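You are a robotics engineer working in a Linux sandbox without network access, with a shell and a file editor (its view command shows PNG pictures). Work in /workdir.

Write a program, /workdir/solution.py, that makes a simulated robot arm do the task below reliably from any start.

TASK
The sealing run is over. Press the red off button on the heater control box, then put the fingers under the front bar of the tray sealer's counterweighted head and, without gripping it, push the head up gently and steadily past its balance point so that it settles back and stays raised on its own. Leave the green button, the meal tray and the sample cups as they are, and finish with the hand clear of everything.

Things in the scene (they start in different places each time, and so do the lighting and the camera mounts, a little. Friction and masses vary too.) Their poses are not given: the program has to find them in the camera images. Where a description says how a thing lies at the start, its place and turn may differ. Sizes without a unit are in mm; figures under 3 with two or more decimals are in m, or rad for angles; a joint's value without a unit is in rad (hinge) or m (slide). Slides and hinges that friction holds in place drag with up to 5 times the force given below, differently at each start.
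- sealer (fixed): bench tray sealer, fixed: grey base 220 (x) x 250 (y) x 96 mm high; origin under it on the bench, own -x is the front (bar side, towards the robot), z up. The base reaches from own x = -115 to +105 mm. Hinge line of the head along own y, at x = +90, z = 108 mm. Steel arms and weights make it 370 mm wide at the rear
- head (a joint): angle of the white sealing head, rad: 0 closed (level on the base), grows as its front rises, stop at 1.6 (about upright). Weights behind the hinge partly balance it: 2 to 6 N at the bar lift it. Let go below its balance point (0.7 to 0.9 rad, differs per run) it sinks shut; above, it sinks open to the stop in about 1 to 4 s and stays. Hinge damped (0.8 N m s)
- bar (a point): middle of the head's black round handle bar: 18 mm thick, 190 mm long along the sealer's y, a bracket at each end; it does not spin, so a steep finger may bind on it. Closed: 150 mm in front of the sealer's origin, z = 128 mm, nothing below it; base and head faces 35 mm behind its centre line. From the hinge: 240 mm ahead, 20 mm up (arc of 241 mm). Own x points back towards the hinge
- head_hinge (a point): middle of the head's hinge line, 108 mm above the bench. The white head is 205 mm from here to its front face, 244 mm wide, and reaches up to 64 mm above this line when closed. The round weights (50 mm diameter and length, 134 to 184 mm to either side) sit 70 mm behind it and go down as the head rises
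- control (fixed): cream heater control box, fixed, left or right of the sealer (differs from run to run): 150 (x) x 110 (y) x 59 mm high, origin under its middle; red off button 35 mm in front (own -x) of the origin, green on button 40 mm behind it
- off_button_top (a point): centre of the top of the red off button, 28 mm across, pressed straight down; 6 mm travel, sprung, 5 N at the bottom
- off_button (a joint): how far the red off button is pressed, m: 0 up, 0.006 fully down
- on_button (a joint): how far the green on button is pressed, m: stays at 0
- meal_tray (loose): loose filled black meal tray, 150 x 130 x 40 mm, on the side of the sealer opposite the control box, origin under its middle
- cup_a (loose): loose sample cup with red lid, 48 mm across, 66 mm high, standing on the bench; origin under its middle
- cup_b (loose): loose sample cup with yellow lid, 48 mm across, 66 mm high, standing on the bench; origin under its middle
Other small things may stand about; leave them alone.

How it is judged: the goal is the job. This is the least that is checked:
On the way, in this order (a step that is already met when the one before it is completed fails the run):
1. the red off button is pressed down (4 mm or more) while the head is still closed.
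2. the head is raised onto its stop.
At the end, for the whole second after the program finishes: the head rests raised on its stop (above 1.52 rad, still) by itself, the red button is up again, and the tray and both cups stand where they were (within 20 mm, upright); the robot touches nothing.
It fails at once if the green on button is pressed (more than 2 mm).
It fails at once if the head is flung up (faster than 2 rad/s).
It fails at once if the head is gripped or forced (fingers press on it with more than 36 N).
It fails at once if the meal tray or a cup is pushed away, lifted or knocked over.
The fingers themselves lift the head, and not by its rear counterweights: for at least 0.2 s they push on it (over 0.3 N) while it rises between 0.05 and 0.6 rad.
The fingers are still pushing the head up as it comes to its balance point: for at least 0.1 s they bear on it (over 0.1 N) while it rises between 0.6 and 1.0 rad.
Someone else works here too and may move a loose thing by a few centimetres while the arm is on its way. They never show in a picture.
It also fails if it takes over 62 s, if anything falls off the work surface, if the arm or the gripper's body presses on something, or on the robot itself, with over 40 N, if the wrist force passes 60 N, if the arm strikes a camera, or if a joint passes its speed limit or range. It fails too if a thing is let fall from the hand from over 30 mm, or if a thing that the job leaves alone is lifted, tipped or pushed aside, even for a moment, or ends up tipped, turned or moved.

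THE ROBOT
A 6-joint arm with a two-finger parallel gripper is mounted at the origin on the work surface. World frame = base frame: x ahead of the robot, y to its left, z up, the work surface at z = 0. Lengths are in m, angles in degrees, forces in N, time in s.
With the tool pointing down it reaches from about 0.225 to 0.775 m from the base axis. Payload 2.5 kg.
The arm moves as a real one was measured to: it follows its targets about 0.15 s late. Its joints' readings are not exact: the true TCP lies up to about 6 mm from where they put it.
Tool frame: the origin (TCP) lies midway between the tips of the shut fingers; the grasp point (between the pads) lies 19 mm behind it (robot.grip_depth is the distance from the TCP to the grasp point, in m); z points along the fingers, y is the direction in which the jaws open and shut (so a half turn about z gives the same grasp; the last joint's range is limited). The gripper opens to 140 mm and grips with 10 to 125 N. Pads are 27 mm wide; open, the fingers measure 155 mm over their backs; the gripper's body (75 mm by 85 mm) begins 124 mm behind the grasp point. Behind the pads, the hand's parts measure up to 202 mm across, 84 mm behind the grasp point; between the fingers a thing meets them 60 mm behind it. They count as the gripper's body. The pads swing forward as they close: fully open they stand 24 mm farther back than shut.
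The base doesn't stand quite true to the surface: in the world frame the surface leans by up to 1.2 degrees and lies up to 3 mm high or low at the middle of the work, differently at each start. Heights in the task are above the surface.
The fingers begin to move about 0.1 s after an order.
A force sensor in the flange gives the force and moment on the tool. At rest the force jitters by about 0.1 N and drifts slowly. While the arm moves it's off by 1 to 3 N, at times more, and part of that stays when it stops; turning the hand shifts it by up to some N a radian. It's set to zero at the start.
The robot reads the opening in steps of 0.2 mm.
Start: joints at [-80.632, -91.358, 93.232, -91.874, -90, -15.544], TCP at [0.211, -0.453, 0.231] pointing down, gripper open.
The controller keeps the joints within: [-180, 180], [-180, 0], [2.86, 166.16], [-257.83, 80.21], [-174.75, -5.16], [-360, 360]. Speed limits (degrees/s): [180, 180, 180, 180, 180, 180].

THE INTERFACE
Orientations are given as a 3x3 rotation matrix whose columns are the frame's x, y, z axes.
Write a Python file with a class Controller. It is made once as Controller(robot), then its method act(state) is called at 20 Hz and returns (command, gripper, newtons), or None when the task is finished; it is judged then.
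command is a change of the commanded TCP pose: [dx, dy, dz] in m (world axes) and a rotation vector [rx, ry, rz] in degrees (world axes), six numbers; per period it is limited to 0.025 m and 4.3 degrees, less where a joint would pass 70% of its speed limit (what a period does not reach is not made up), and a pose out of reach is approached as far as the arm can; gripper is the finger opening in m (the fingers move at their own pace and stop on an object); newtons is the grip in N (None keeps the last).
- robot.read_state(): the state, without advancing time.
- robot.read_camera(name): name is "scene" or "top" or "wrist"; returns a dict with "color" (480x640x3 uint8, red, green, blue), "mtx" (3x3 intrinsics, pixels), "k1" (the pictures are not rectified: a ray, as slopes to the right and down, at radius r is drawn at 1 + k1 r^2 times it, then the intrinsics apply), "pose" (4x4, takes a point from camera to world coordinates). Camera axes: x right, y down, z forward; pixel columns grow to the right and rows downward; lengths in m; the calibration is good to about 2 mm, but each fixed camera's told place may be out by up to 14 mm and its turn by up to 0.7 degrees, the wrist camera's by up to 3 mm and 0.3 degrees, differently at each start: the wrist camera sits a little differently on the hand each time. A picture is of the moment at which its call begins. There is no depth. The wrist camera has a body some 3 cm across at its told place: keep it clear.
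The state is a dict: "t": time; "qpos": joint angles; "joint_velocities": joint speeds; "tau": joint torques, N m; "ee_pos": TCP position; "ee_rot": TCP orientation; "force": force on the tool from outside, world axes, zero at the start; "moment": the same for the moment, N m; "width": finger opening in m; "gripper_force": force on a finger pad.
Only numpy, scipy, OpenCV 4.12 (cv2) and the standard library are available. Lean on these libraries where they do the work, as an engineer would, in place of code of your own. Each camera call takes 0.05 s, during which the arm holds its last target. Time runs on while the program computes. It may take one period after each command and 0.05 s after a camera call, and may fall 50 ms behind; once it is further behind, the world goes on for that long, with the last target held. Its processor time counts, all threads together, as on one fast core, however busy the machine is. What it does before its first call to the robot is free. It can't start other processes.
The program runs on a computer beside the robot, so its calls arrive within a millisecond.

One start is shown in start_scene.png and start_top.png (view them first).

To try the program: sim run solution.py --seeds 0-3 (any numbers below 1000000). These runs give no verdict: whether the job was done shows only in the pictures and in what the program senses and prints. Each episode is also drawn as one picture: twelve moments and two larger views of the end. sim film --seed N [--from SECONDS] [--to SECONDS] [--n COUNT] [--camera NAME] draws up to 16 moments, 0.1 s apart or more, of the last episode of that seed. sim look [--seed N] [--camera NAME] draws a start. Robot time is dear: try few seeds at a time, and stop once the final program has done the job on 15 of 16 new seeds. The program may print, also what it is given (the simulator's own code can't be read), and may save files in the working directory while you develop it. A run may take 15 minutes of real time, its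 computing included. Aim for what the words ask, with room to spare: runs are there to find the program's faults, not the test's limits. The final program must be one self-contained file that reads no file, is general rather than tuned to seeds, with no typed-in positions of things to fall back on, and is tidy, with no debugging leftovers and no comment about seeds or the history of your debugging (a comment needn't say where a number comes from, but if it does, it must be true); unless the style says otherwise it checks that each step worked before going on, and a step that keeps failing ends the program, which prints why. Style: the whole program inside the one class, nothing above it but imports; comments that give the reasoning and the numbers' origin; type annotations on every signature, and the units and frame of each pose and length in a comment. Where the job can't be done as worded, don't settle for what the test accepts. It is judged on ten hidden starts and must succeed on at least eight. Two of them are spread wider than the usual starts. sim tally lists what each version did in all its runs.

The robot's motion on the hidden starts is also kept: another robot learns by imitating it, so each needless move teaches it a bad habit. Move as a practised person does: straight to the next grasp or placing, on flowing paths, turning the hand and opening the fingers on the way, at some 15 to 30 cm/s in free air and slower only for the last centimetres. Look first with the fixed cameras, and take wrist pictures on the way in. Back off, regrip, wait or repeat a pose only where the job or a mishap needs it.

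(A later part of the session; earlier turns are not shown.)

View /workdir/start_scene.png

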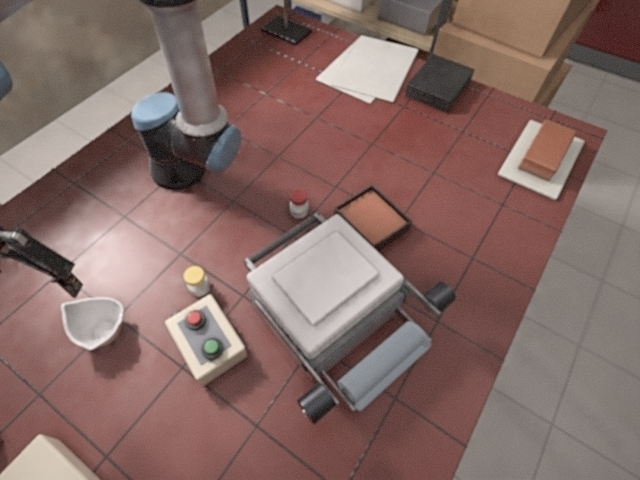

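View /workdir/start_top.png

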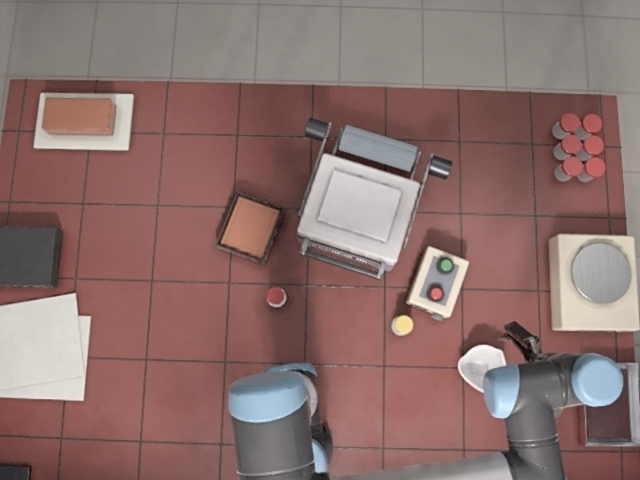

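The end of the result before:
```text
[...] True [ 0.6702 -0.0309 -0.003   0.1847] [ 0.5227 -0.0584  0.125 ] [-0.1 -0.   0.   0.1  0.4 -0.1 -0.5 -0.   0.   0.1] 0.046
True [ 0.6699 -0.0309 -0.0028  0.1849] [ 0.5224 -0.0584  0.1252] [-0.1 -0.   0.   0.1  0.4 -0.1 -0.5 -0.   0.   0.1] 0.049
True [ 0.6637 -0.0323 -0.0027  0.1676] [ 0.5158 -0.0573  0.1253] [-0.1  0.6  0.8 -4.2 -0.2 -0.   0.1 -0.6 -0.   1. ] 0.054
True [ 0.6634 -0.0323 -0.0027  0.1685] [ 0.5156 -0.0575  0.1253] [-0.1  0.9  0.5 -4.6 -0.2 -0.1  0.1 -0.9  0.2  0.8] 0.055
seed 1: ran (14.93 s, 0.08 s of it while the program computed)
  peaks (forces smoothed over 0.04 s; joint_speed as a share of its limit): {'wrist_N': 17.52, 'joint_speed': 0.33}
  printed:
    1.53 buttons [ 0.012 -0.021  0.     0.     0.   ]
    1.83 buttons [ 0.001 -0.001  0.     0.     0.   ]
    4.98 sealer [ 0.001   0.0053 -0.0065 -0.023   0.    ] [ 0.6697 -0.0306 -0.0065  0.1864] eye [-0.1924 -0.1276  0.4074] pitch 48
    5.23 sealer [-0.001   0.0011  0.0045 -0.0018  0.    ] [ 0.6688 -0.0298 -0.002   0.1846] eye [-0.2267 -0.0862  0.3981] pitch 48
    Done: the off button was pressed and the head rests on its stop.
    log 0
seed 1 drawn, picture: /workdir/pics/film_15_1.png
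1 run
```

View /workdir/pics/film_15_1.png

```bash
cd /workdir; cat > lg.py <<'E'
import pickle,sys,numpy as np,cv2
np.set_printoptions(precision=4,suppress=True,linewidth=200)
pics,log,S,B=pickle.load(open(f'logs/{sys.argv[1]}.pkl','rb'))
for st,t,ph in log:
    if float(sys.argv[2])<st['t']<float(sys.argv[3]): print(f"{st['t']:.2f}",ph,st['ee_pos'],t,st['force'].round(1),st['qpos'].round(0),round(st['width'],4))
ims=[p[2]['color'][:,:,::-1] for p in pics[1:]][:12];ims+=[ims[0]*0]*(12-len(ims))
cv2.imwrite('pics/w.png',np.vstack([np.hstack(ims[i*3:i*3+3]) for i in range(4)]))
E
python3 lg.py 0 2.2 10.3
```

View /workdir/pics/w.png

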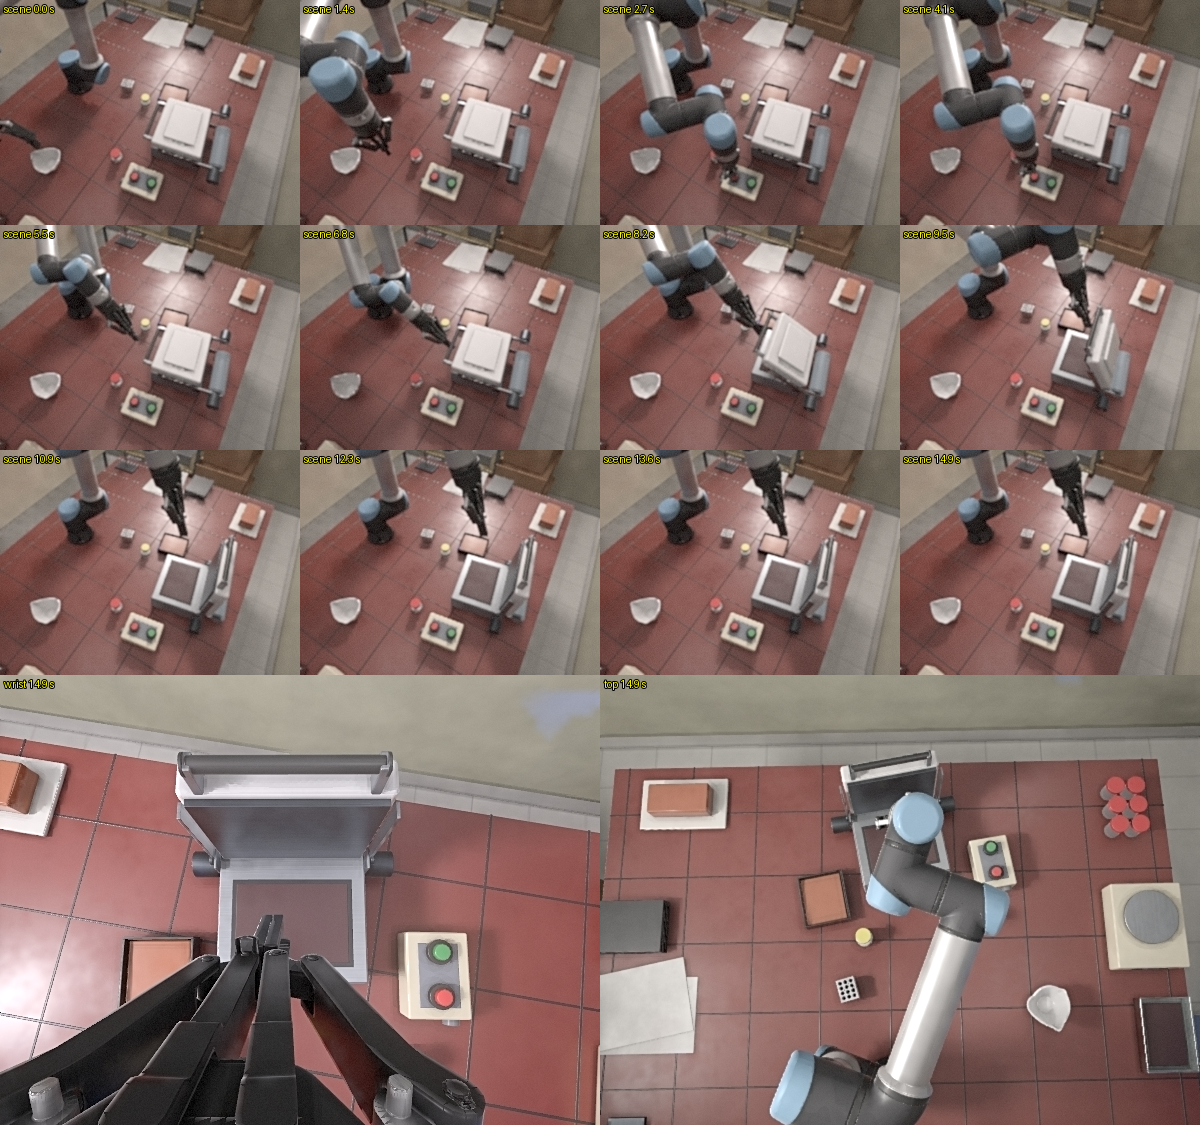

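```text
2.23  [ 0.5765 -0.3041  0.1323] [ 0.5778 -0.3051  0.0975  0.2094  1.5708] [ 4.5  6.6 -1.6] [ -40.  -69.   81. -102.  -90.  -52.] 0.0
2.28  [ 0.577  -0.3044  0.1212] [ 0.5779 -0.3052  0.0931  0.2094  1.5708] [2.8 7.  0.3] [ -40.  -68.   82. -104.  -90.  -52.] 0.0
2.33  [ 0.5773 -0.3046  0.1119] [ 0.578  -0.3053  0.0904  0.2094  1.5708] [ 2.3  6.1 -0.3] [ -40.  -68.   83. -105.  -90.  -52.] 0.0
2.38  [ 0.5775 -0.3048  0.1044] [ 0.5782 -0.3057  0.09    0.2094  1.5708] [ 2.   7.4 -0.5] [ -40.  -68.   83. -106.  -90.  -52.] 0.0
2.43 press [ 0.5776 -0.305   0.0986] [ 0.5782 -0.3057  0.0887  0.2094  1.5708] [ 0.9  5.5 -0.9] [ -40.  -67.   84. -107.  -90.  -52.] 0.0
2.48 press [ 0.5777 -0.3052  0.0946] [ 0.5782 -0.3057  0.0875  0.2094  1.5708] [ 1.9  6.7 -1.1] [ -40.  -67.   84. -107.  -90.  -52.] 0.0
2.53 press [ 0.5779 -0.3054  0.0921] [ 0.5782 -0.3057  0.0862  0.2094  1.5708] [ 1.2  7.  -0.2] [ -40.  -67.   85. -107.  -90.  -52.] 0.0
2.58 press [ 0.5781 -0.3055  0.0903] [ 0.5782 -0.3057  0.085   0.2094  1.5708] [ 2.   7.1 -0. ] [ -40.  -67.   85. -108.  -90.  -52.] 0.0
2.63 press [ 0.5781 -0.3056  0.0887] [ 0.5782 -0.3057  0.0838  0.2094  1.5708] [1.6 6.7 0.4] [ -40.  -67.   85. -108.  -90.  -52.] 0.0
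2.68 press [ 0.5781 -0.3056  0.0874] [ 0.5782 -0.3057  0.0826  0.2094  1.5708] [1.8 5.9 0.3] [ -40.  -67.   85. -108.  -90.  -52.] 0.0
2.73 press [ 0.5782 -0.3056  0.086 ] [ 0.5782 -0.3057  0.0814  0.2094  1.5708] [ 0.9  6.6 -0.1] [ -40.  -67.   85. -108.  -90.  -52.] 0.0
2.78 press [ 0.5782 -0.3057  0.0848] [ 0.5782 -0.3057  0.0803  0.2094  1.5708] [1.5 7.1 0.8] [ -40.  -67.   85. -109.  -90.  -52.] 0.0
2.83 press [ 0.5782 -0.3057  0.0836] [ 0.5782 -0.3057  0.079   0.2094  1.5708] [1.7 6.9 0.1] [ -40.  -67.   85. -109.  -90.  -52.] 0.0
2.88 press [ 0.5782 -0.3057  0.0824] [ 0.5782 -0.3057  0.0779  0.2094  1.5708] [1.  6.5 0.5] [ -40.  -67.   85. -109.  -90.  -52.] 0.0
2.93 press [ 0.5782 -0.3057  0.0812] [ 0.5782 -0.3057  0.0768  0.2094  1.5708] [0.8 6.3 0.7] [ -40.  -66.   86. -109.  -90.  -52.] 0.0
2.98 press [ 0.5782 -0.3057  0.08  ] [ 0.5782 -0.3057  0.0755  0.2094  1.5708] [1.  6.4 0.2] [ -40.  -66.   86. -109.  -90.  -52.] 0.0
3.03 press [ 0.5782 -0.3057  0.0788] [ 0.5782 -0.3057  0.0744  0.2094  1.5708] [2.5 6.7 0.5] [ -40.  -66.   86. -109.  -90.  -52.] 0.0
3.08 press [ 0.5782 -0.3057  0.0776] [ 0.5782 -0.3057  0.0732  0.2094  1.5708] [1.4 6.3 0.2] [ -40.  -66.   86. -109.  -90.  -52.] 0.0
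3.13 press [ 0.5782 -0.3057  0.0765] [ 0.5782 -0.3057  0.0721  0.2094  1.5708] [1.3 6.7 0.8] [ -40.  -66.   86. -110.  -90.  -52.] 0.0
3.18 press [ 0.5782 -0.3057  0.0753] [ 0.5782 -0.3057  0.0712  0.2094  1.5708] [1.5 6.7 1.6] [ -40.  -66.   86. -110.  -90.  -52.] 0.0
3.23 press [ 0.5782 -0.3057  0.0742] [ 0.5782 -0.3057  0.0703  0.2094  1.5708] [1.5 7.  1.7] [ -40.  -66.   86. -110.  -90.  -52.] -0.0
3.28 press [ 0.5782 -0.3057  0.0732] [ 0.5782 -0.3057  0.0697  0.2094  1.5708] [0.9 7.3 2.7] [ -40.  -66.   86. -110.  -90.  -52.] -0.0
3.33 press [ 0.5782 -0.3057  0.0722] [ 0.5782 -0.3057  0.0692  0.2094  1.5708] [-0.6  7.3  3. ] [ -40.  -66.   86. -110.  -90.  -52.] -0.0
3.38 press [ 0.5782 -0.3057  0.0714] [ 0.5782 -0.3057  0.0687  0.2094  1.5708] [-0.5  7.1  3.9] [ -40.  -66.   86. -110.  -90.  -52.] -0.0
3.43 press [ 0.5781 -0.3057  0.0706] [ 0.5782 -0.3057  0.0682  0.2094  1.5708] [-0.4  7.7  4.7] [ -40.  -66.   86. -110.  -90.  -52.] -0.0
3.48 press [ 0.5781 -0.3057  0.07  ] [ 0.5782 -0.3057  0.0677  0.2094  1.5708] [-0.   8.   4.8] [ -40.  -66.   87. -111.  -90.  -52.] -0.0
3.53 press [ 0.5781 -0.3057  0.0695] [ 0.5782 -0.3057  0.0672  0.2094  1.5708] [-0.6  8.4  4.5] [ -40.  -66.   87. -111.  -90.  -52.] -0.0
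3.58 after [ 0.5782 -0.3058  0.0692] [ 0.5782 -0.3057  0.0685  0.2094  1.5708] [-3.1 10.2 12.5] [ -40.  -66.   87. -111.  -90.  -52.] -0.0
3.63 after [ 0.5782 -0.3058  0.069 ] [ 0.5782 -0.3057  0.0708  0.2094  1.5708] [-4.3 11.2 16.9] [ -40.  -66.   87. -111.  -90.  -52.] -0.0
3.68 after [ 0.5782 -0.3058  0.0691] [ 0.5782 -0.3057  0.0751  0.2094  1.5708] [-3.6 10.7 13.6] [ -40.  -66.   87. -111.  -90.  -52.] -0.0
3.73 after [ 0.5781 -0.3057  0.0695] [ 0.5782 -0.3057  0.0812  0.2094  1.5708] [-0.3  8.4  3.3] [ -40.  -66.   87. -111.  -90.  -52.] 0.0
3.78 after [ 0.5781 -0.3056  0.0709] [ 0.5782 -0.3057  0.0891  0.2094  1.5708] [0.9 7.9 2.6] [ -40.  -66.   86. -110.  -90.  -52.] 0.0
3.83 after [ 0.5781 -0.3056  0.074 ] [ 0.5782 -0.3057  0.0987  0.2094  1.5708] [1.4 6.6 0.2] [ -40.  -66.   86. -110.  -90.  -52.] 0.0
3.88 after [ 0.5781 -0.3056  0.0786] [ 0.5782 -0.3057  0.1101  0.2094  1.5708] [ 1.6  6.1 -1.2] [ -40.  -66.   86. -109.  -90.  -52.] 0.0
3.93 after [ 0.5781 -0.3056  0.085 ] [ 0.5781 -0.3055  0.1231  0.2094  1.5705] [ 0.6  6.7 -3.3] [ -40.  -67.   85. -108.  -90.  -52.] 0.0
3.98 after [ 0.5781 -0.3056  0.0932] [ 0.5771 -0.3038  0.1363  0.2094  1.5665] [ 0.8  7.1 -1.7] [ -40.  -67.   84. -107.  -90.  -52.] 0.0
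4.03 after [ 0.5782 -0.3056  0.1032] [ 0.5747 -0.2995  0.148   0.2094  1.5564] [ 1.8  8.2 -2.1] [ -40.  -67.   83. -106.  -90.  -52.] 0.0
4.08 after [ 0.578  -0.3053  0.1146] [ 0.5709 -0.293   0.1568  0.2094  1.5411] [ 2.4  5.7 -1.1] [ -40.  -68.   82. -105.  -90.  -52.] 0.0
4.13 after [ 0.5773 -0.3039  0.1266] [ 0.5664 -0.2853  0.1625  0.2094  1.5229] [3.2 5.9 0.3] [ -40.  -69.   82. -103.  -90.  -52.] 0.0
4.18 after [ 0.5756 -0.3008  0.1379] [ 0.5616 -0.277   0.1659  0.2094  1.5035] [2.5 4.6 0.6] [ -40.  -70.   81. -102.  -89.  -52.] 0.0
4.23 after [ 0.5729 -0.296   0.1477] [ 0.5568 -0.2686  0.1677  0.2094  1.4837] [3.3 4.6 0.2] [ -40.  -71.   82. -102.  -89.  -52.] 0.0
4.28 after [ 0.5693 -0.2898  0.1553] [ 0.5519 -0.2602  0.1684  0.2094  1.4638] [2.1 6.5 0.7] [ -40.  -72.   83. -102.  -88.  -52.] 0.0
4.33 after [ 0.565  -0.2826  0.1608] [ 0.547  -0.2517  0.1683  0.2094  1.444 ] [1.5 5.  2.3] [ -40.  -74.   85. -102.  -87.  -52.] 0.0
4.38 after [ 0.5605 -0.2748  0.1644] [ 0.5421 -0.2433  0.1679  0.2094  1.4242] [1.7 7.1 2.1] [ -40.  -76.   86. -103.  -87.  -52.] 0.0
4.43 after [ 0.5557 -0.2666  0.1665] [ 0.5373 -0.2349  0.1675  0.2094  1.4044] [1.8 5.7 1.4] [ -41.  -78.   89. -104.  -86.  -52.] 0.0
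4.48 after [ 0.5509 -0.2583  0.1675] [ 0.5324 -0.2265  0.1672  0.2094  1.3846] [1.9 6.6 1.4] [ -41.  -79.   91. -105.  -85.  -53.] 0.0
4.53 after [ 0.546  -0.25    0.1679] [ 0.5275 -0.218   0.1668  0.2094  1.3648] [2.2 6.2 1.4] [ -41.  -81.   93. -107.  -84.  -53.] 0.0
4.58 after [ 0.5411 -0.2416  0.1679] [ 0.5227 -0.2096  0.1664  0.2094  1.3449] [1.4 5.  2.1] [ -41.  -83.   96. -108.  -83.  -53.] 0.0
4.63 after [ 0.5362 -0.2331  0.1677] [ 0.5178 -0.2012  0.166   0.2094  1.3251] [3.6 6.2 0.9] [ -42.  -85.   98. -109.  -82.  -53.] 0.0
4.68 after [ 0.5313 -0.2247  0.1674] [ 0.5129 -0.1927  0.1657  0.2094  1.3053] [ 1.5  4.7 -0.1] [ -42.  -86.  100. -110.  -81.  -53.] 0.0
4.73 after [ 0.5264 -0.2163  0.1671] [ 0.508  -0.1843  0.1653  0.2094  1.2855] [2.  6.1 2.3] [ -42.  -88.  102. -111.  -80.  -53.] 0.0
4.78 after [ 0.5215 -0.2078  0.1667] [ 0.5031 -0.1759  0.1649  0.2094  1.2656] [1.1 4.9 0.2] [ -42.  -90.  105. -113.  -79.  -54.] 0.0
4.83 after [ 0.5166 -0.1994  0.1664] [ 0.4983 -0.1674  0.1646  0.2094  1.2458] [1.  6.  1.6] [ -43.  -92.  107. -114.  -78.  -54.] 0.0
4.88 after [ 0.5117 -0.1909  0.166 ] [ 0.4934 -0.159   0.1642  0.2094  1.2259] [0.9 5.2 1.4] [ -43.  -93.  109. -115.  -77.  -54.] 0.0
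4.93 after [ 0.5068 -0.1825  0.1656] [ 0.4885 -0.1505  0.1638  0.2094  1.2061] [0.  5.7 1.2] [ -43.  -95.  111. -116.  -76.  -54.] 0.0
4.98 after [ 0.5019 -0.174   0.1653] [ 0.4838 -0.1408  0.1618  0.2037  1.1862] [-0.9  4.   3.1] [ -44.  -97.  113. -117.  -75.  -54.] 0.0
5.08 after [ 0.4932 -0.1589  0.1645] [ 0.4767 -0.1271  0.16    0.1994  1.1563] [-1.   7.4  1.5] [ -44. -100.  117. -118.  -74.  -55.] 0.0
5.13 after [ 0.4899 -0.1529  0.164 ] [ 0.4701 -0.1137  0.158   0.1961  1.1247] [2.4 4.6 2.3] [ -45. -101.  118. -119.  -73.  -55.] 0.0
5.18 after [ 0.4858 -0.1447  0.163 ] [ 0.4663 -0.1049  0.1561  0.1937  1.1019] [1.5 4.5 3.4] [ -45. -103.  120. -120.  -72.  -55.] 0.0
5.23 after [ 0.4804 -0.1343  0.1616] [ 0.4629 -0.0962  0.1548  0.1914  1.0775] [0.7 8.  1.2] [ -45. -105.  123. -121.  -71.  -55.] 0.0
5.33 after [ 0.4709 -0.1151  0.1582] [ 0.4601 -0.0844  0.151   0.1897  1.0368] [-2.1  5.8  1. ] [ -46. -109.  127. -122.  -69.  -54.] 0.0
5.38 after [ 0.468  -0.1084  0.1572] [ 0.461  -0.0748  0.1445  0.1884  0.9914] [-0.2  4.2  0.9] [ -46. -111.  129. -123.  -68.  -54.] 0.0
5.43 after [ 0.4653 -0.1006  0.1557] [ 0.4645 -0.0705  0.1388  0.1875  0.9602] [0.  4.4 1.8] [ -47. -112.  131. -124.  -67.  -54.] 0.0
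5.48 after [ 0.4635 -0.0917  0.1526] [ 0.4693 -0.0685  0.1329  0.1868  0.9338] [-1.6  6.8  3.5] [ -47. -114.  133. -126.  -65.  -55.] 0.0
5.53 after [ 0.4633 -0.0836  0.1478] [ 0.4741 -0.0674  0.1276  0.1862  0.9124] [-1.1  7.   3. ] [ -48. -116.  136. -128.  -63.  -55.] 0.0
5.58 after [ 0.465  -0.0775  0.1424] [ 0.4785 -0.0663  0.1227  0.1858  0.8947] [-1.8  6.9  1.6] [ -48. -116.  138. -131.  -62.  -55.] 0.0
5.63 after [ 0.4681 -0.0734  0.1369] [ 0.4824 -0.0654  0.1183  0.1855  0.8801] [-1.   7.2  2.2] [ -49. -116.  140. -133.  -60.  -54.] 0.0
5.68 after [ 0.4718 -0.0707  0.1315] [ 0.4861 -0.0645  0.1142  0.1853  0.8682] [-1.8  6.4  1.2] [ -49. -116.  142. -136.  -59.  -54.] 0.0
5.73 after [ 0.4758 -0.0687  0.1265] [ 0.4894 -0.0637  0.1104  0.1851  0.8587] [-2.5  7.4  2.5] [ -49. -115.  143. -139.  -58.  -54.] 0.0
5.78 after [ 0.4797 -0.0672  0.1218] [ 0.4925 -0.063   0.107   0.185   0.8513] [-1.5  5.7  1.1] [ -49. -114.  145. -142.  -57.  -53.] 0.0
5.83 after [ 0.4833 -0.066   0.1175] [ 0.4954 -0.0624  0.1036  0.1849  0.8457] [-1.5  6.   2.3] [ -49. -113.  145. -145.  -57.  -53.] 0.0
5.88 after [ 0.4868 -0.065   0.1135] [ 0.4983 -0.0617  0.1003  0.1848  0.8413] [-2.4  6.2  1.6] [ -49. -112.  146. -147.  -56.  -53.] 0.0
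5.93 after [ 0.49   -0.0641  0.1098] [ 0.5013 -0.0611  0.097   0.1848  0.8387] [-1.9  5.7  1.8] [ -49. -111.  147. -149.  -56.  -52.] 0.0
5.98 after [ 0.4931 -0.0633  0.1063] [ 0.5042 -0.0605  0.0937  0.1847  0.8378] [-4.2  4.4  1.8] [ -49. -110.  147. -151.  -56.  -52.] 0.0
6.03 after [ 0.4961 -0.0626  0.1029] [ 0.5072 -0.0598  0.0903  0.1847  0.8378] [-1.9  4.5  3.8] [ -48. -109.  148. -153.  -55.  -51.] 0.0
6.08 after [ 0.499  -0.0619  0.0995] [ 0.5101 -0.0592  0.087   0.1847  0.8378] [-1.1  5.   3.1] [ -48. -108.  148. -155.  -55.  -51.] 0.0
6.13 after [ 0.502  -0.0613  0.0963] [ 0.5131 -0.0586  0.0836  0.1846  0.8378] [-1.7  6.3  2. ] [ -47. -106.  148. -157.  -56.  -50.] 0.0
6.18 after [ 0.5049 -0.0606  0.0929] [ 0.5159 -0.058   0.0805  0.1846  0.8378] [-2.2  5.6  2.4] [ -47. -105.  148. -159.  -56.  -49.] 0.0
6.23 after [ 0.5079 -0.0599  0.0896] [ 0.5174 -0.0576  0.0787  0.1846  0.8378] [-2.3  6.8  2.5] [ -46. -104.  148. -160.  -56.  -49.] 0.0
6.28 after [ 0.5108 -0.0592  0.0863] [ 0.5183 -0.0574  0.0777  0.1846  0.8378] [-2.2  5.8  1.6] [ -46. -103.  148. -162.  -56.  -48.] 0.0
6.33 after [ 0.5133 -0.0586  0.0833] [ 0.5184 -0.0574  0.0776  0.1846  0.8378] [-2.2  5.8  1.3] [ -45. -102.  148. -163.  -56.  -48.] 0.0
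6.38 after [ 0.5153 -0.0581  0.081 ] [ 0.5192 -0.0573  0.0784  0.1846  0.8378] [-2.3  5.6  2. ] [ -45. -101.  148. -164.  -56.  -47.] 0.0
6.43 after [ 0.5166 -0.0578  0.0794] [ 0.5202 -0.0572  0.0793  0.1846  0.8378] [-1.2  6.8  2. ] [ -45. -100.  148. -165.  -57.  -47.] 0.0
6.48 after [ 0.5176 -0.0575  0.0786] [ 0.5219 -0.0569  0.0808  0.1846  0.8378] [-1.   5.3  1.3] [ -45. -100.  148. -166.  -57.  -47.] 0.0
6.53 after [ 0.5185 -0.0574  0.0786] [ 0.5235 -0.0567  0.0824  0.1846  0.8379] [-1.6  5.7  1.8] [ -45. -100.  148. -166.  -57.  -47.] 0.0
6.58 after [ 0.5196 -0.0572  0.0791] [ 0.5249 -0.0565  0.0841  0.1846  0.8385] [-2.1  5.7  2.3] [ -44.  -99.  148. -166.  -57.  -47.] 0.0
6.63 after [ 0.5209 -0.057   0.0801] [ 0.526  -0.0564  0.0861  0.1846  0.8398] [-1.4  5.6  2.2] [ -44.  -99.  148. -166.  -57.  -46.] 0.0
6.68 after [ 0.5223 -0.0569  0.0815] [ 0.5267 -0.0563  0.0882  0.1846  0.8417] [-2.9  5.1  1.9] [ -44.  -99.  147. -166.  -57.  -46.] 0.0
6.73 after [ 0.5237 -0.0567  0.083 ] [ 0.5271 -0.0562  0.0904  0.1846  0.8442] [-2.3  4.6  2.3] [ -44.  -99.  147. -165.  -57.  -46.] 0.0
6.78 after [ 0.5248 -0.0565  0.0847] [ 0.5271 -0.0562  0.093   0.1846  0.8476] [-2.3  6.1  1.7] [ -43.  -99.  147. -165.  -57.  -46.] 0.0
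6.83 after [ 0.5257 -0.0564  0.0867] [ 0.5271 -0.0562  0.0961  0.1846  0.8518] [-2.2  6.4  0.6] [ -43. -100.  146. -165.  -57.  -46.] 0.0
6.88 after [ 0.5263 -0.0564  0.0888] [ 0.5272 -0.0562  0.1001  0.1846  0.8571] [-2.4  5.  -5.3] [ -43. -100.  146. -164.  -58.  -45.] 0.0
6.93 after [ 0.5263 -0.0563  0.0907] [ 0.5273 -0.0562  0.1052  0.1846  0.8639] [-2.7  4.9 -3.2] [ -43. -100.  146. -163.  -58.  -45.] 0.0
6.98 after [ 0.5265 -0.0563  0.0935] [ 0.5276 -0.0562  0.1106  0.1846  0.8713] [-2.   4.1 -3.5] [ -43. -101.  145. -162.  -58.  -45.] 0.0
7.03 after [ 0.5266 -0.0563  0.097 ] [ 0.528  -0.0561  0.1161  0.1846  0.8787] [-2.1  4.5 -4.3] [ -42. -101.  145. -161.  -58.  -45.] 0.0
7.08 after [ 0.5268 -0.0563  0.1013] [ 0.5285 -0.056   0.1216  0.1846  0.8861] [-2.6  5.1 -3.2] [ -42. -102.  144. -159.  -59.  -45.] 0.0
7.13 after [ 0.5271 -0.0563  0.1061] [ 0.5292 -0.0559  0.1271  0.1846  0.8936] [-3.1  6.3 -2.2] [ -42. -102.  143. -158.  -59.  -45.] 0.0
7.18 after [ 0.5275 -0.0562  0.1113] [ 0.5299 -0.0557  0.1325  0.1846  0.901 ] [-3.5  5.7 -4.4] [ -42. -103.  142. -156.  -60.  -45.] 0.0
7.23 after [ 0.528  -0.0562  0.1166] [ 0.5308 -0.0555  0.1379  0.1846  0.9085] [-2.1  4.5 -4.2] [ -41. -104.  141. -155.  -60.  -44.] 0.0
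7.28 after [ 0.5286 -0.0561  0.122 ] [ 0.5318 -0.0554  0.1433  0.1846  0.916 ] [-2.5  3.6 -3.6] [ -41. -104.  140. -153.  -60.  -44.] 0.0
7.33 after [ 0.5293 -0.056   0.1274] [ 0.533  -0.0551  0.1487  0.1846  0.9236] [-2.7  4.8 -2.5] [ -40. -105.  139. -151.  -61.  -44.] 0.0
7.38 after [ 0.5301 -0.0558  0.1328] [ 0.5342 -0.0549  0.1541  0.1846  0.9311] [-3.3  4.3 -3. ] [ -40. -105.  138. -150.  -61.  -44.] 0.0
7.43 after [ 0.531  -0.0557  0.1383] [ 0.5356 -0.0547  0.1594  0.1846  0.9387] [-2.1  5.3 -2.9] [ -40. -105.  137. -148.  -62.  -43.] 0.0
7.48 after [ 0.5321 -0.0555  0.1437] [ 0.5371 -0.0544  0.1647  0.1846  0.9462] [-1.9  5.2 -1.7] [ -39. -106.  136. -147.  -62.  -43.] 0.0
7.53 after [ 0.5332 -0.0553  0.149 ] [ 0.5388 -0.0541  0.1699  0.1846  0.9538] [-2.4  4.7 -3.7] [ -39. -106.  135. -145.  -63.  -43.] 0.0
7.58 after [ 0.5345 -0.055   0.1544] [ 0.5405 -0.0537  0.1751  0.1846  0.9614] [-2.4  4.9 -2.8] [ -38. -106.  134. -144.  -63.  -43.] 0.0
7.63 after [ 0.5359 -0.0548  0.1597] [ 0.5424 -0.0534  0.1803  0.1846  0.9691] [-1.9  4.5 -2.5] [ -38. -106.  133. -143.  -64.  -42.] 0.0
7.68 after [ 0.5374 -0.0545  0.165 ] [ 0.5444 -0.053   0.1854  0.1846  0.9767] [-2.   3.3 -1.8] [ -37. -106.  132. -141.  -64.  -42.] 0.0
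7.73 after [ 0.5391 -0.0542  0.1702] [ 0.5465 -0.0526  0.1904  0.1846  0.9844] [-2.4  4.4 -1.2] [ -37. -106.  131. -140.  -65.  -42.] 0.0
7.78 after [ 0.5408 -0.0538  0.1754] [ 0.5487 -0.0522  0.1955  0.1846  0.992 ] [-2.5  3.4 -1.6] [ -36. -106.  129. -139.  -65.  -41.] 0.0
7.83 after [ 0.5427 -0.0535  0.1806] [ 0.5511 -0.0518  0.2004  0.1846  0.9997] [-3.3  5.8 -1.5] [ -36. -106.  128. -138.  -66.  -41.] 0.0
7.88 after [ 0.5448 -0.0531  0.1857] [ 0.5535 -0.0513  0.2053  0.1846  1.0074] [-1.9  4.9 -2.7] [ -35. -105.  127. -136.  -66.  -41.] 0.0
7.93 after [ 0.5469 -0.0527  0.1908] [ 0.5561 -0.0508  0.2101  0.1846  1.0152] [-1.7  4.  -1.2] [ -35. -105.  126. -135.  -67.  -40.] 0.0
7.98 after [ 0.5491 -0.0523  0.1958] [ 0.5588 -0.0503  0.2149  0.1846  1.0229] [-2.2  4.9 -0.6] [ -34. -105.  124. -134.  -67.  -40.] 0.0
8.03 after [ 0.5515 -0.0518  0.2008] [ 0.5616 -0.0498  0.2196  0.1846  1.0307] [-3.2  6.1 -1.6] [ -34. -105.  123. -133.  -68.  -39.] 0.0
8.08 after [ 0.554  -0.0514  0.2057] [ 0.5645 -0.0493  0.2242  0.1846  1.0384] [-2.4  5.  -1.5] [ -33. -104.  122. -132.  -68.  -39.] 0.0
8.13 after [ 0.5566 -0.0509  0.2105] [ 0.5676 -0.0487  0.2288  0.1846  1.0462] [-1.1  5.6 -1.7] [ -33. -104.  121. -131.  -69.  -39.] 0.0
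8.18 after [ 0.5593 -0.0504  0.2153] [ 0.5707 -0.0481  0.2332  0.1846  1.054 ] [-1.9  4.7 -2.1] [ -32. -103.  119. -130.  -69.  -38.] 0.0
8.23 after [ 0.5622 -0.0499  0.22  ] [ 0.574  -0.0475  0.2376  0.1846  1.0618] [-2.5  6.  -2.4] [ -32. -103.  118. -129.  -70.  -38.] 0.0
8.28 after [ 0.5651 -0.0493  0.2246] [ 0.5773 -0.0469  0.2419  0.1846  1.0696] [-2.7  5.3 -0.6] [ -31. -102.  117. -128.  -70.  -37.] 0.0
8.33 after [ 0.5682 -0.0487  0.2291] [ 0.5808 -0.0462  0.2462  0.1846  1.0775] [-1.9  4.6 -1.4] [ -31. -102.  115. -127.  -71.  -37.] 0.0
8.38 after [ 0.5714 -0.0482  0.2336] [ 0.5844 -0.0456  0.2503  0.1846  1.0853] [-1.9  5.5 -0.5] [ -30. -101.  114. -126.  -71.  -37.] 0.0
8.43 after [ 0.5746 -0.0476  0.238 ] [ 0.588  -0.0449  0.2543  0.1846  1.0932] [-1.2  5.2 -1.9] [ -29. -101.  113. -125.  -72.  -36.] 0.0
8.48 after [ 0.578  -0.0469  0.2423] [ 0.5918 -0.0442  0.2583  0.1846  1.1011] [-0.7  5.4 -1.8] [ -29. -100.  111. -124.  -72.  -36.] 0.0
8.53 after [ 0.5815 -0.0463  0.2465] [ 0.5957 -0.0434  0.2621  0.1846  1.109 ] [-2.8  5.  -1.3] [ -28. -100.  110. -123.  -73.  -36.] 0.0
8.58 after [ 0.5851 -0.0456  0.2507] [ 0.5996 -0.0427  0.2659  0.1846  1.1168] [-1.5  5.8 -1.7] [ -28.  -99.  108. -122.  -73.  -35.] 0.0
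8.63 after [ 0.5888 -0.0449  0.2547] [ 0.6037 -0.0419  0.2695  0.1846  1.1248] [-1.8  5.3 -0.7] [ -27.  -98.  107. -121.  -74.  -35.] 0.0
8.68 after [ 0.5926 -0.0442  0.2586] [ 0.6078 -0.0412  0.2731  0.1846  1.1327] [-1.1  5.  -1.8] [ -27.  -97.  106. -120.  -74.  -34.] 0.0
8.73 after [ 0.5965 -0.0435  0.2625] [ 0.612  -0.0404  0.2765  0.1846  1.1406] [-0.3  4.4 -1.5] [ -26.  -97.  104. -119.  -75.  -34.] 0.0
8.78 after [ 0.6005 -0.0428  0.2662] [ 0.6164 -0.0396  0.2798  0.1846  1.1485] [-0.8  5.1 -1.1] [ -26.  -96.  103. -118.  -75.  -34.] 0.0
8.83 after [ 0.6045 -0.042   0.2699] [ 0.6207 -0.0388  0.283   0.1846  1.1565] [-1.   4.  -0.4] [ -25.  -95.  101. -117.  -75.  -33.] 0.0
8.88 after [ 0.6087 -0.0413  0.2734] [ 0.6252 -0.0379  0.2861  0.1846  1.1644] [-1.5  3.7 -0.8] [ -25.  -94.  100. -116.  -76.  -33.] 0.0
8.93 after [ 0.613  -0.0405  0.2769] [ 0.6298 -0.0371  0.2891  0.1846  1.1724] [-2.3  4.7 -2.1] [ -24.  -94.   98. -115.  -76.  -32.] 0.0
8.98 after [ 0.6173 -0.0397  0.2802] [ 0.6344 -0.0362  0.2919  0.1846  1.1804] [-1.3  4.1 -0.4] [ -24.  -93.   97. -114.  -77.  -32.] 0.0
9.03 after [ 0.6217 -0.0389  0.2834] [ 0.6391 -0.0353  0.2946  0.1846  1.1884] [-1.2  4.2 -0.3] [ -23.  -92.   95. -113.  -77.  -32.] 0.0
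9.08 after [ 0.6263 -0.0381  0.2865] [ 0.6439 -0.0344  0.2972  0.1846  1.1964] [-0.5  3.2  0.5] [ -23.  -91.   94. -112.  -77.  -31.] 0.0
9.13 after [ 0.6308 -0.0373  0.2895] [ 0.6487 -0.0335  0.2997  0.1846  1.2044] [-1.5  4.4  1.7] [ -22.  -90.   92. -111.  -78.  -31.] 0.0
9.18 after [ 0.6355 -0.0364  0.2924] [ 0.6536 -0.0326  0.302   0.1846  1.2124] [-1.   5.   1.6] [ -22.  -89.   91. -110.  -78.  -31.] 0.0
9.23 after [ 0.6402 -0.0355  0.2951] [ 0.6585 -0.0317  0.3043  0.1846  1.2204] [-0.6  4.6  1.8] [ -22.  -88.   89. -110.  -79.  -30.] 0.0
9.28 after [ 0.645  -0.0346  0.2977] [ 0.6615 -0.0312  0.3085  0.1846  1.2265] [-0.9  5.5  2.4] [ -21.  -87.   87. -109.  -79.  -30.] 0.0
9.33 after [ 0.6498 -0.0337  0.3002] [ 0.6612 -0.0312  0.3139  0.1846  1.2288] [-0.8  4.6  1.7] [ -21.  -86.   86. -108.  -79.  -29.] 0.0
9.38 after [ 0.6542 -0.0327  0.3029] [ 0.6599 -0.0314  0.3195  0.1846  1.2297] [-0.8  5.8 -0.2] [ -20.  -85.   84. -107.  -80.  -29.] 0.0
9.43 after [ 0.6574 -0.032   0.3063] [ 0.6579 -0.0318  0.3258  0.1846  1.23  ] [1.4 6.1 1.2] [ -20.  -85.   83. -106.  -80.  -29.] 0.0
9.48 after [ 0.659  -0.0317  0.3107] [ 0.6553 -0.0323  0.3333  0.1846  1.23  ] [1.3 6.2 0.4] [ -20.  -84.   81. -105.  -80.  -29.] 0.0
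9.53 after [ 0.6591 -0.0316  0.3158] [ 0.6523 -0.0329  0.3418  0.1846  1.23  ] [-0.   6.5  0.4] [ -20.  -84.   80. -104.  -80.  -29.] 0.0
9.58 after [ 0.6581 -0.0319  0.3216] [ 0.6494 -0.0334  0.3503  0.1846  1.23  ] [0.  7.6 1.9] [ -20.  -84.   80. -103.  -80.  -29.] 0.0
9.63 after [ 0.6564 -0.0322  0.3284] [ 0.6464 -0.034   0.3587  0.1846  1.23  ] [-0.6  5.6  0.6] [ -20.  -84.   79. -102.  -80.  -29.] 0.0
9.68 after [ 0.6541 -0.0326  0.336 ] [ 0.6435 -0.0345  0.3672  0.1846  1.23  ] [1.5 5.4 1.4] [ -20.  -84.   78. -100.  -80.  -29.] 0.0
9.73 after [ 0.6515 -0.0331  0.3441] [ 0.6407 -0.035   0.3753  0.1846  1.23  ] [1.1 5.8 1.6] [-20. -85.  77. -99. -80. -29.] 0.0
9.78 after [ 0.6487 -0.0337  0.3524] [ 0.6384 -0.0355  0.3818  0.1846  1.23  ] [0.5 4.8 2.2] [-20. -85.  76. -98. -80. -29.] 0.0
9.83 after [ 0.6459 -0.0342  0.3607] [ 0.6367 -0.0358  0.3867  0.1846  1.23  ] [0.8 5.3 1.8] [-20. -85.  75. -97. -80. -30.] 0.0
9.88 after [ 0.6433 -0.0347  0.3686] [ 0.6356 -0.036   0.3899  0.1846  1.23  ] [0.5 5.6 2. ] [-21. -85.  74. -96. -80. -30.] 0.0
9.93 after [ 0.6409 -0.0352  0.3757] [ 0.6352 -0.0361  0.3911  0.1846  1.23  ] [0.6 6.  1.3] [-21. -85.  73. -95. -80. -30.] 0.0
9.98 after [ 0.6389 -0.0355  0.3814] [ 0.635  -0.0361  0.3917  0.1846  1.23  ] [0.3 6.5 1.3] [-21. -85.  72. -94. -80. -30.] 0.0
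10.03 after [ 0.6374 -0.0358  0.3857] [ 0.635  -0.0361  0.3917  0.1846  1.23  ] [0.8 5.6 2.1] [-21. -85.  72. -93. -80. -30.] 0.0
10.13 after [ 0.6357 -0.036   0.39  ] [ 0.635  -0.0361  0.3917  0.1846  1.23  ] [0.8 5.7 2.1] [-21. -86.  71. -92. -80. -30.] 0.0
10.18 after [ 0.6354 -0.0361  0.3908] [ 0.635  -0.0361  0.3917  0.1846  1.23  ] [1.2 6.3 2. ] [-21. -86.  71. -92. -80. -30.] 0.0
10.23 after [ 0.6352 -0.0361  0.3913] [ 0.635  -0.0361  0.3917  0.1846  1.23  ] [0.9 5.6 1.3] [-21. -86.  71. -92. -80. -30.] 0.0
10.28 after [ 0.6351 -0.0361  0.3915] [ 0.635  -0.0361  0.3917  0.1846  1.23  ] [1.1 5.5 0.9] [-21. -86.  71. -92. -80. -30.] 0.0
```

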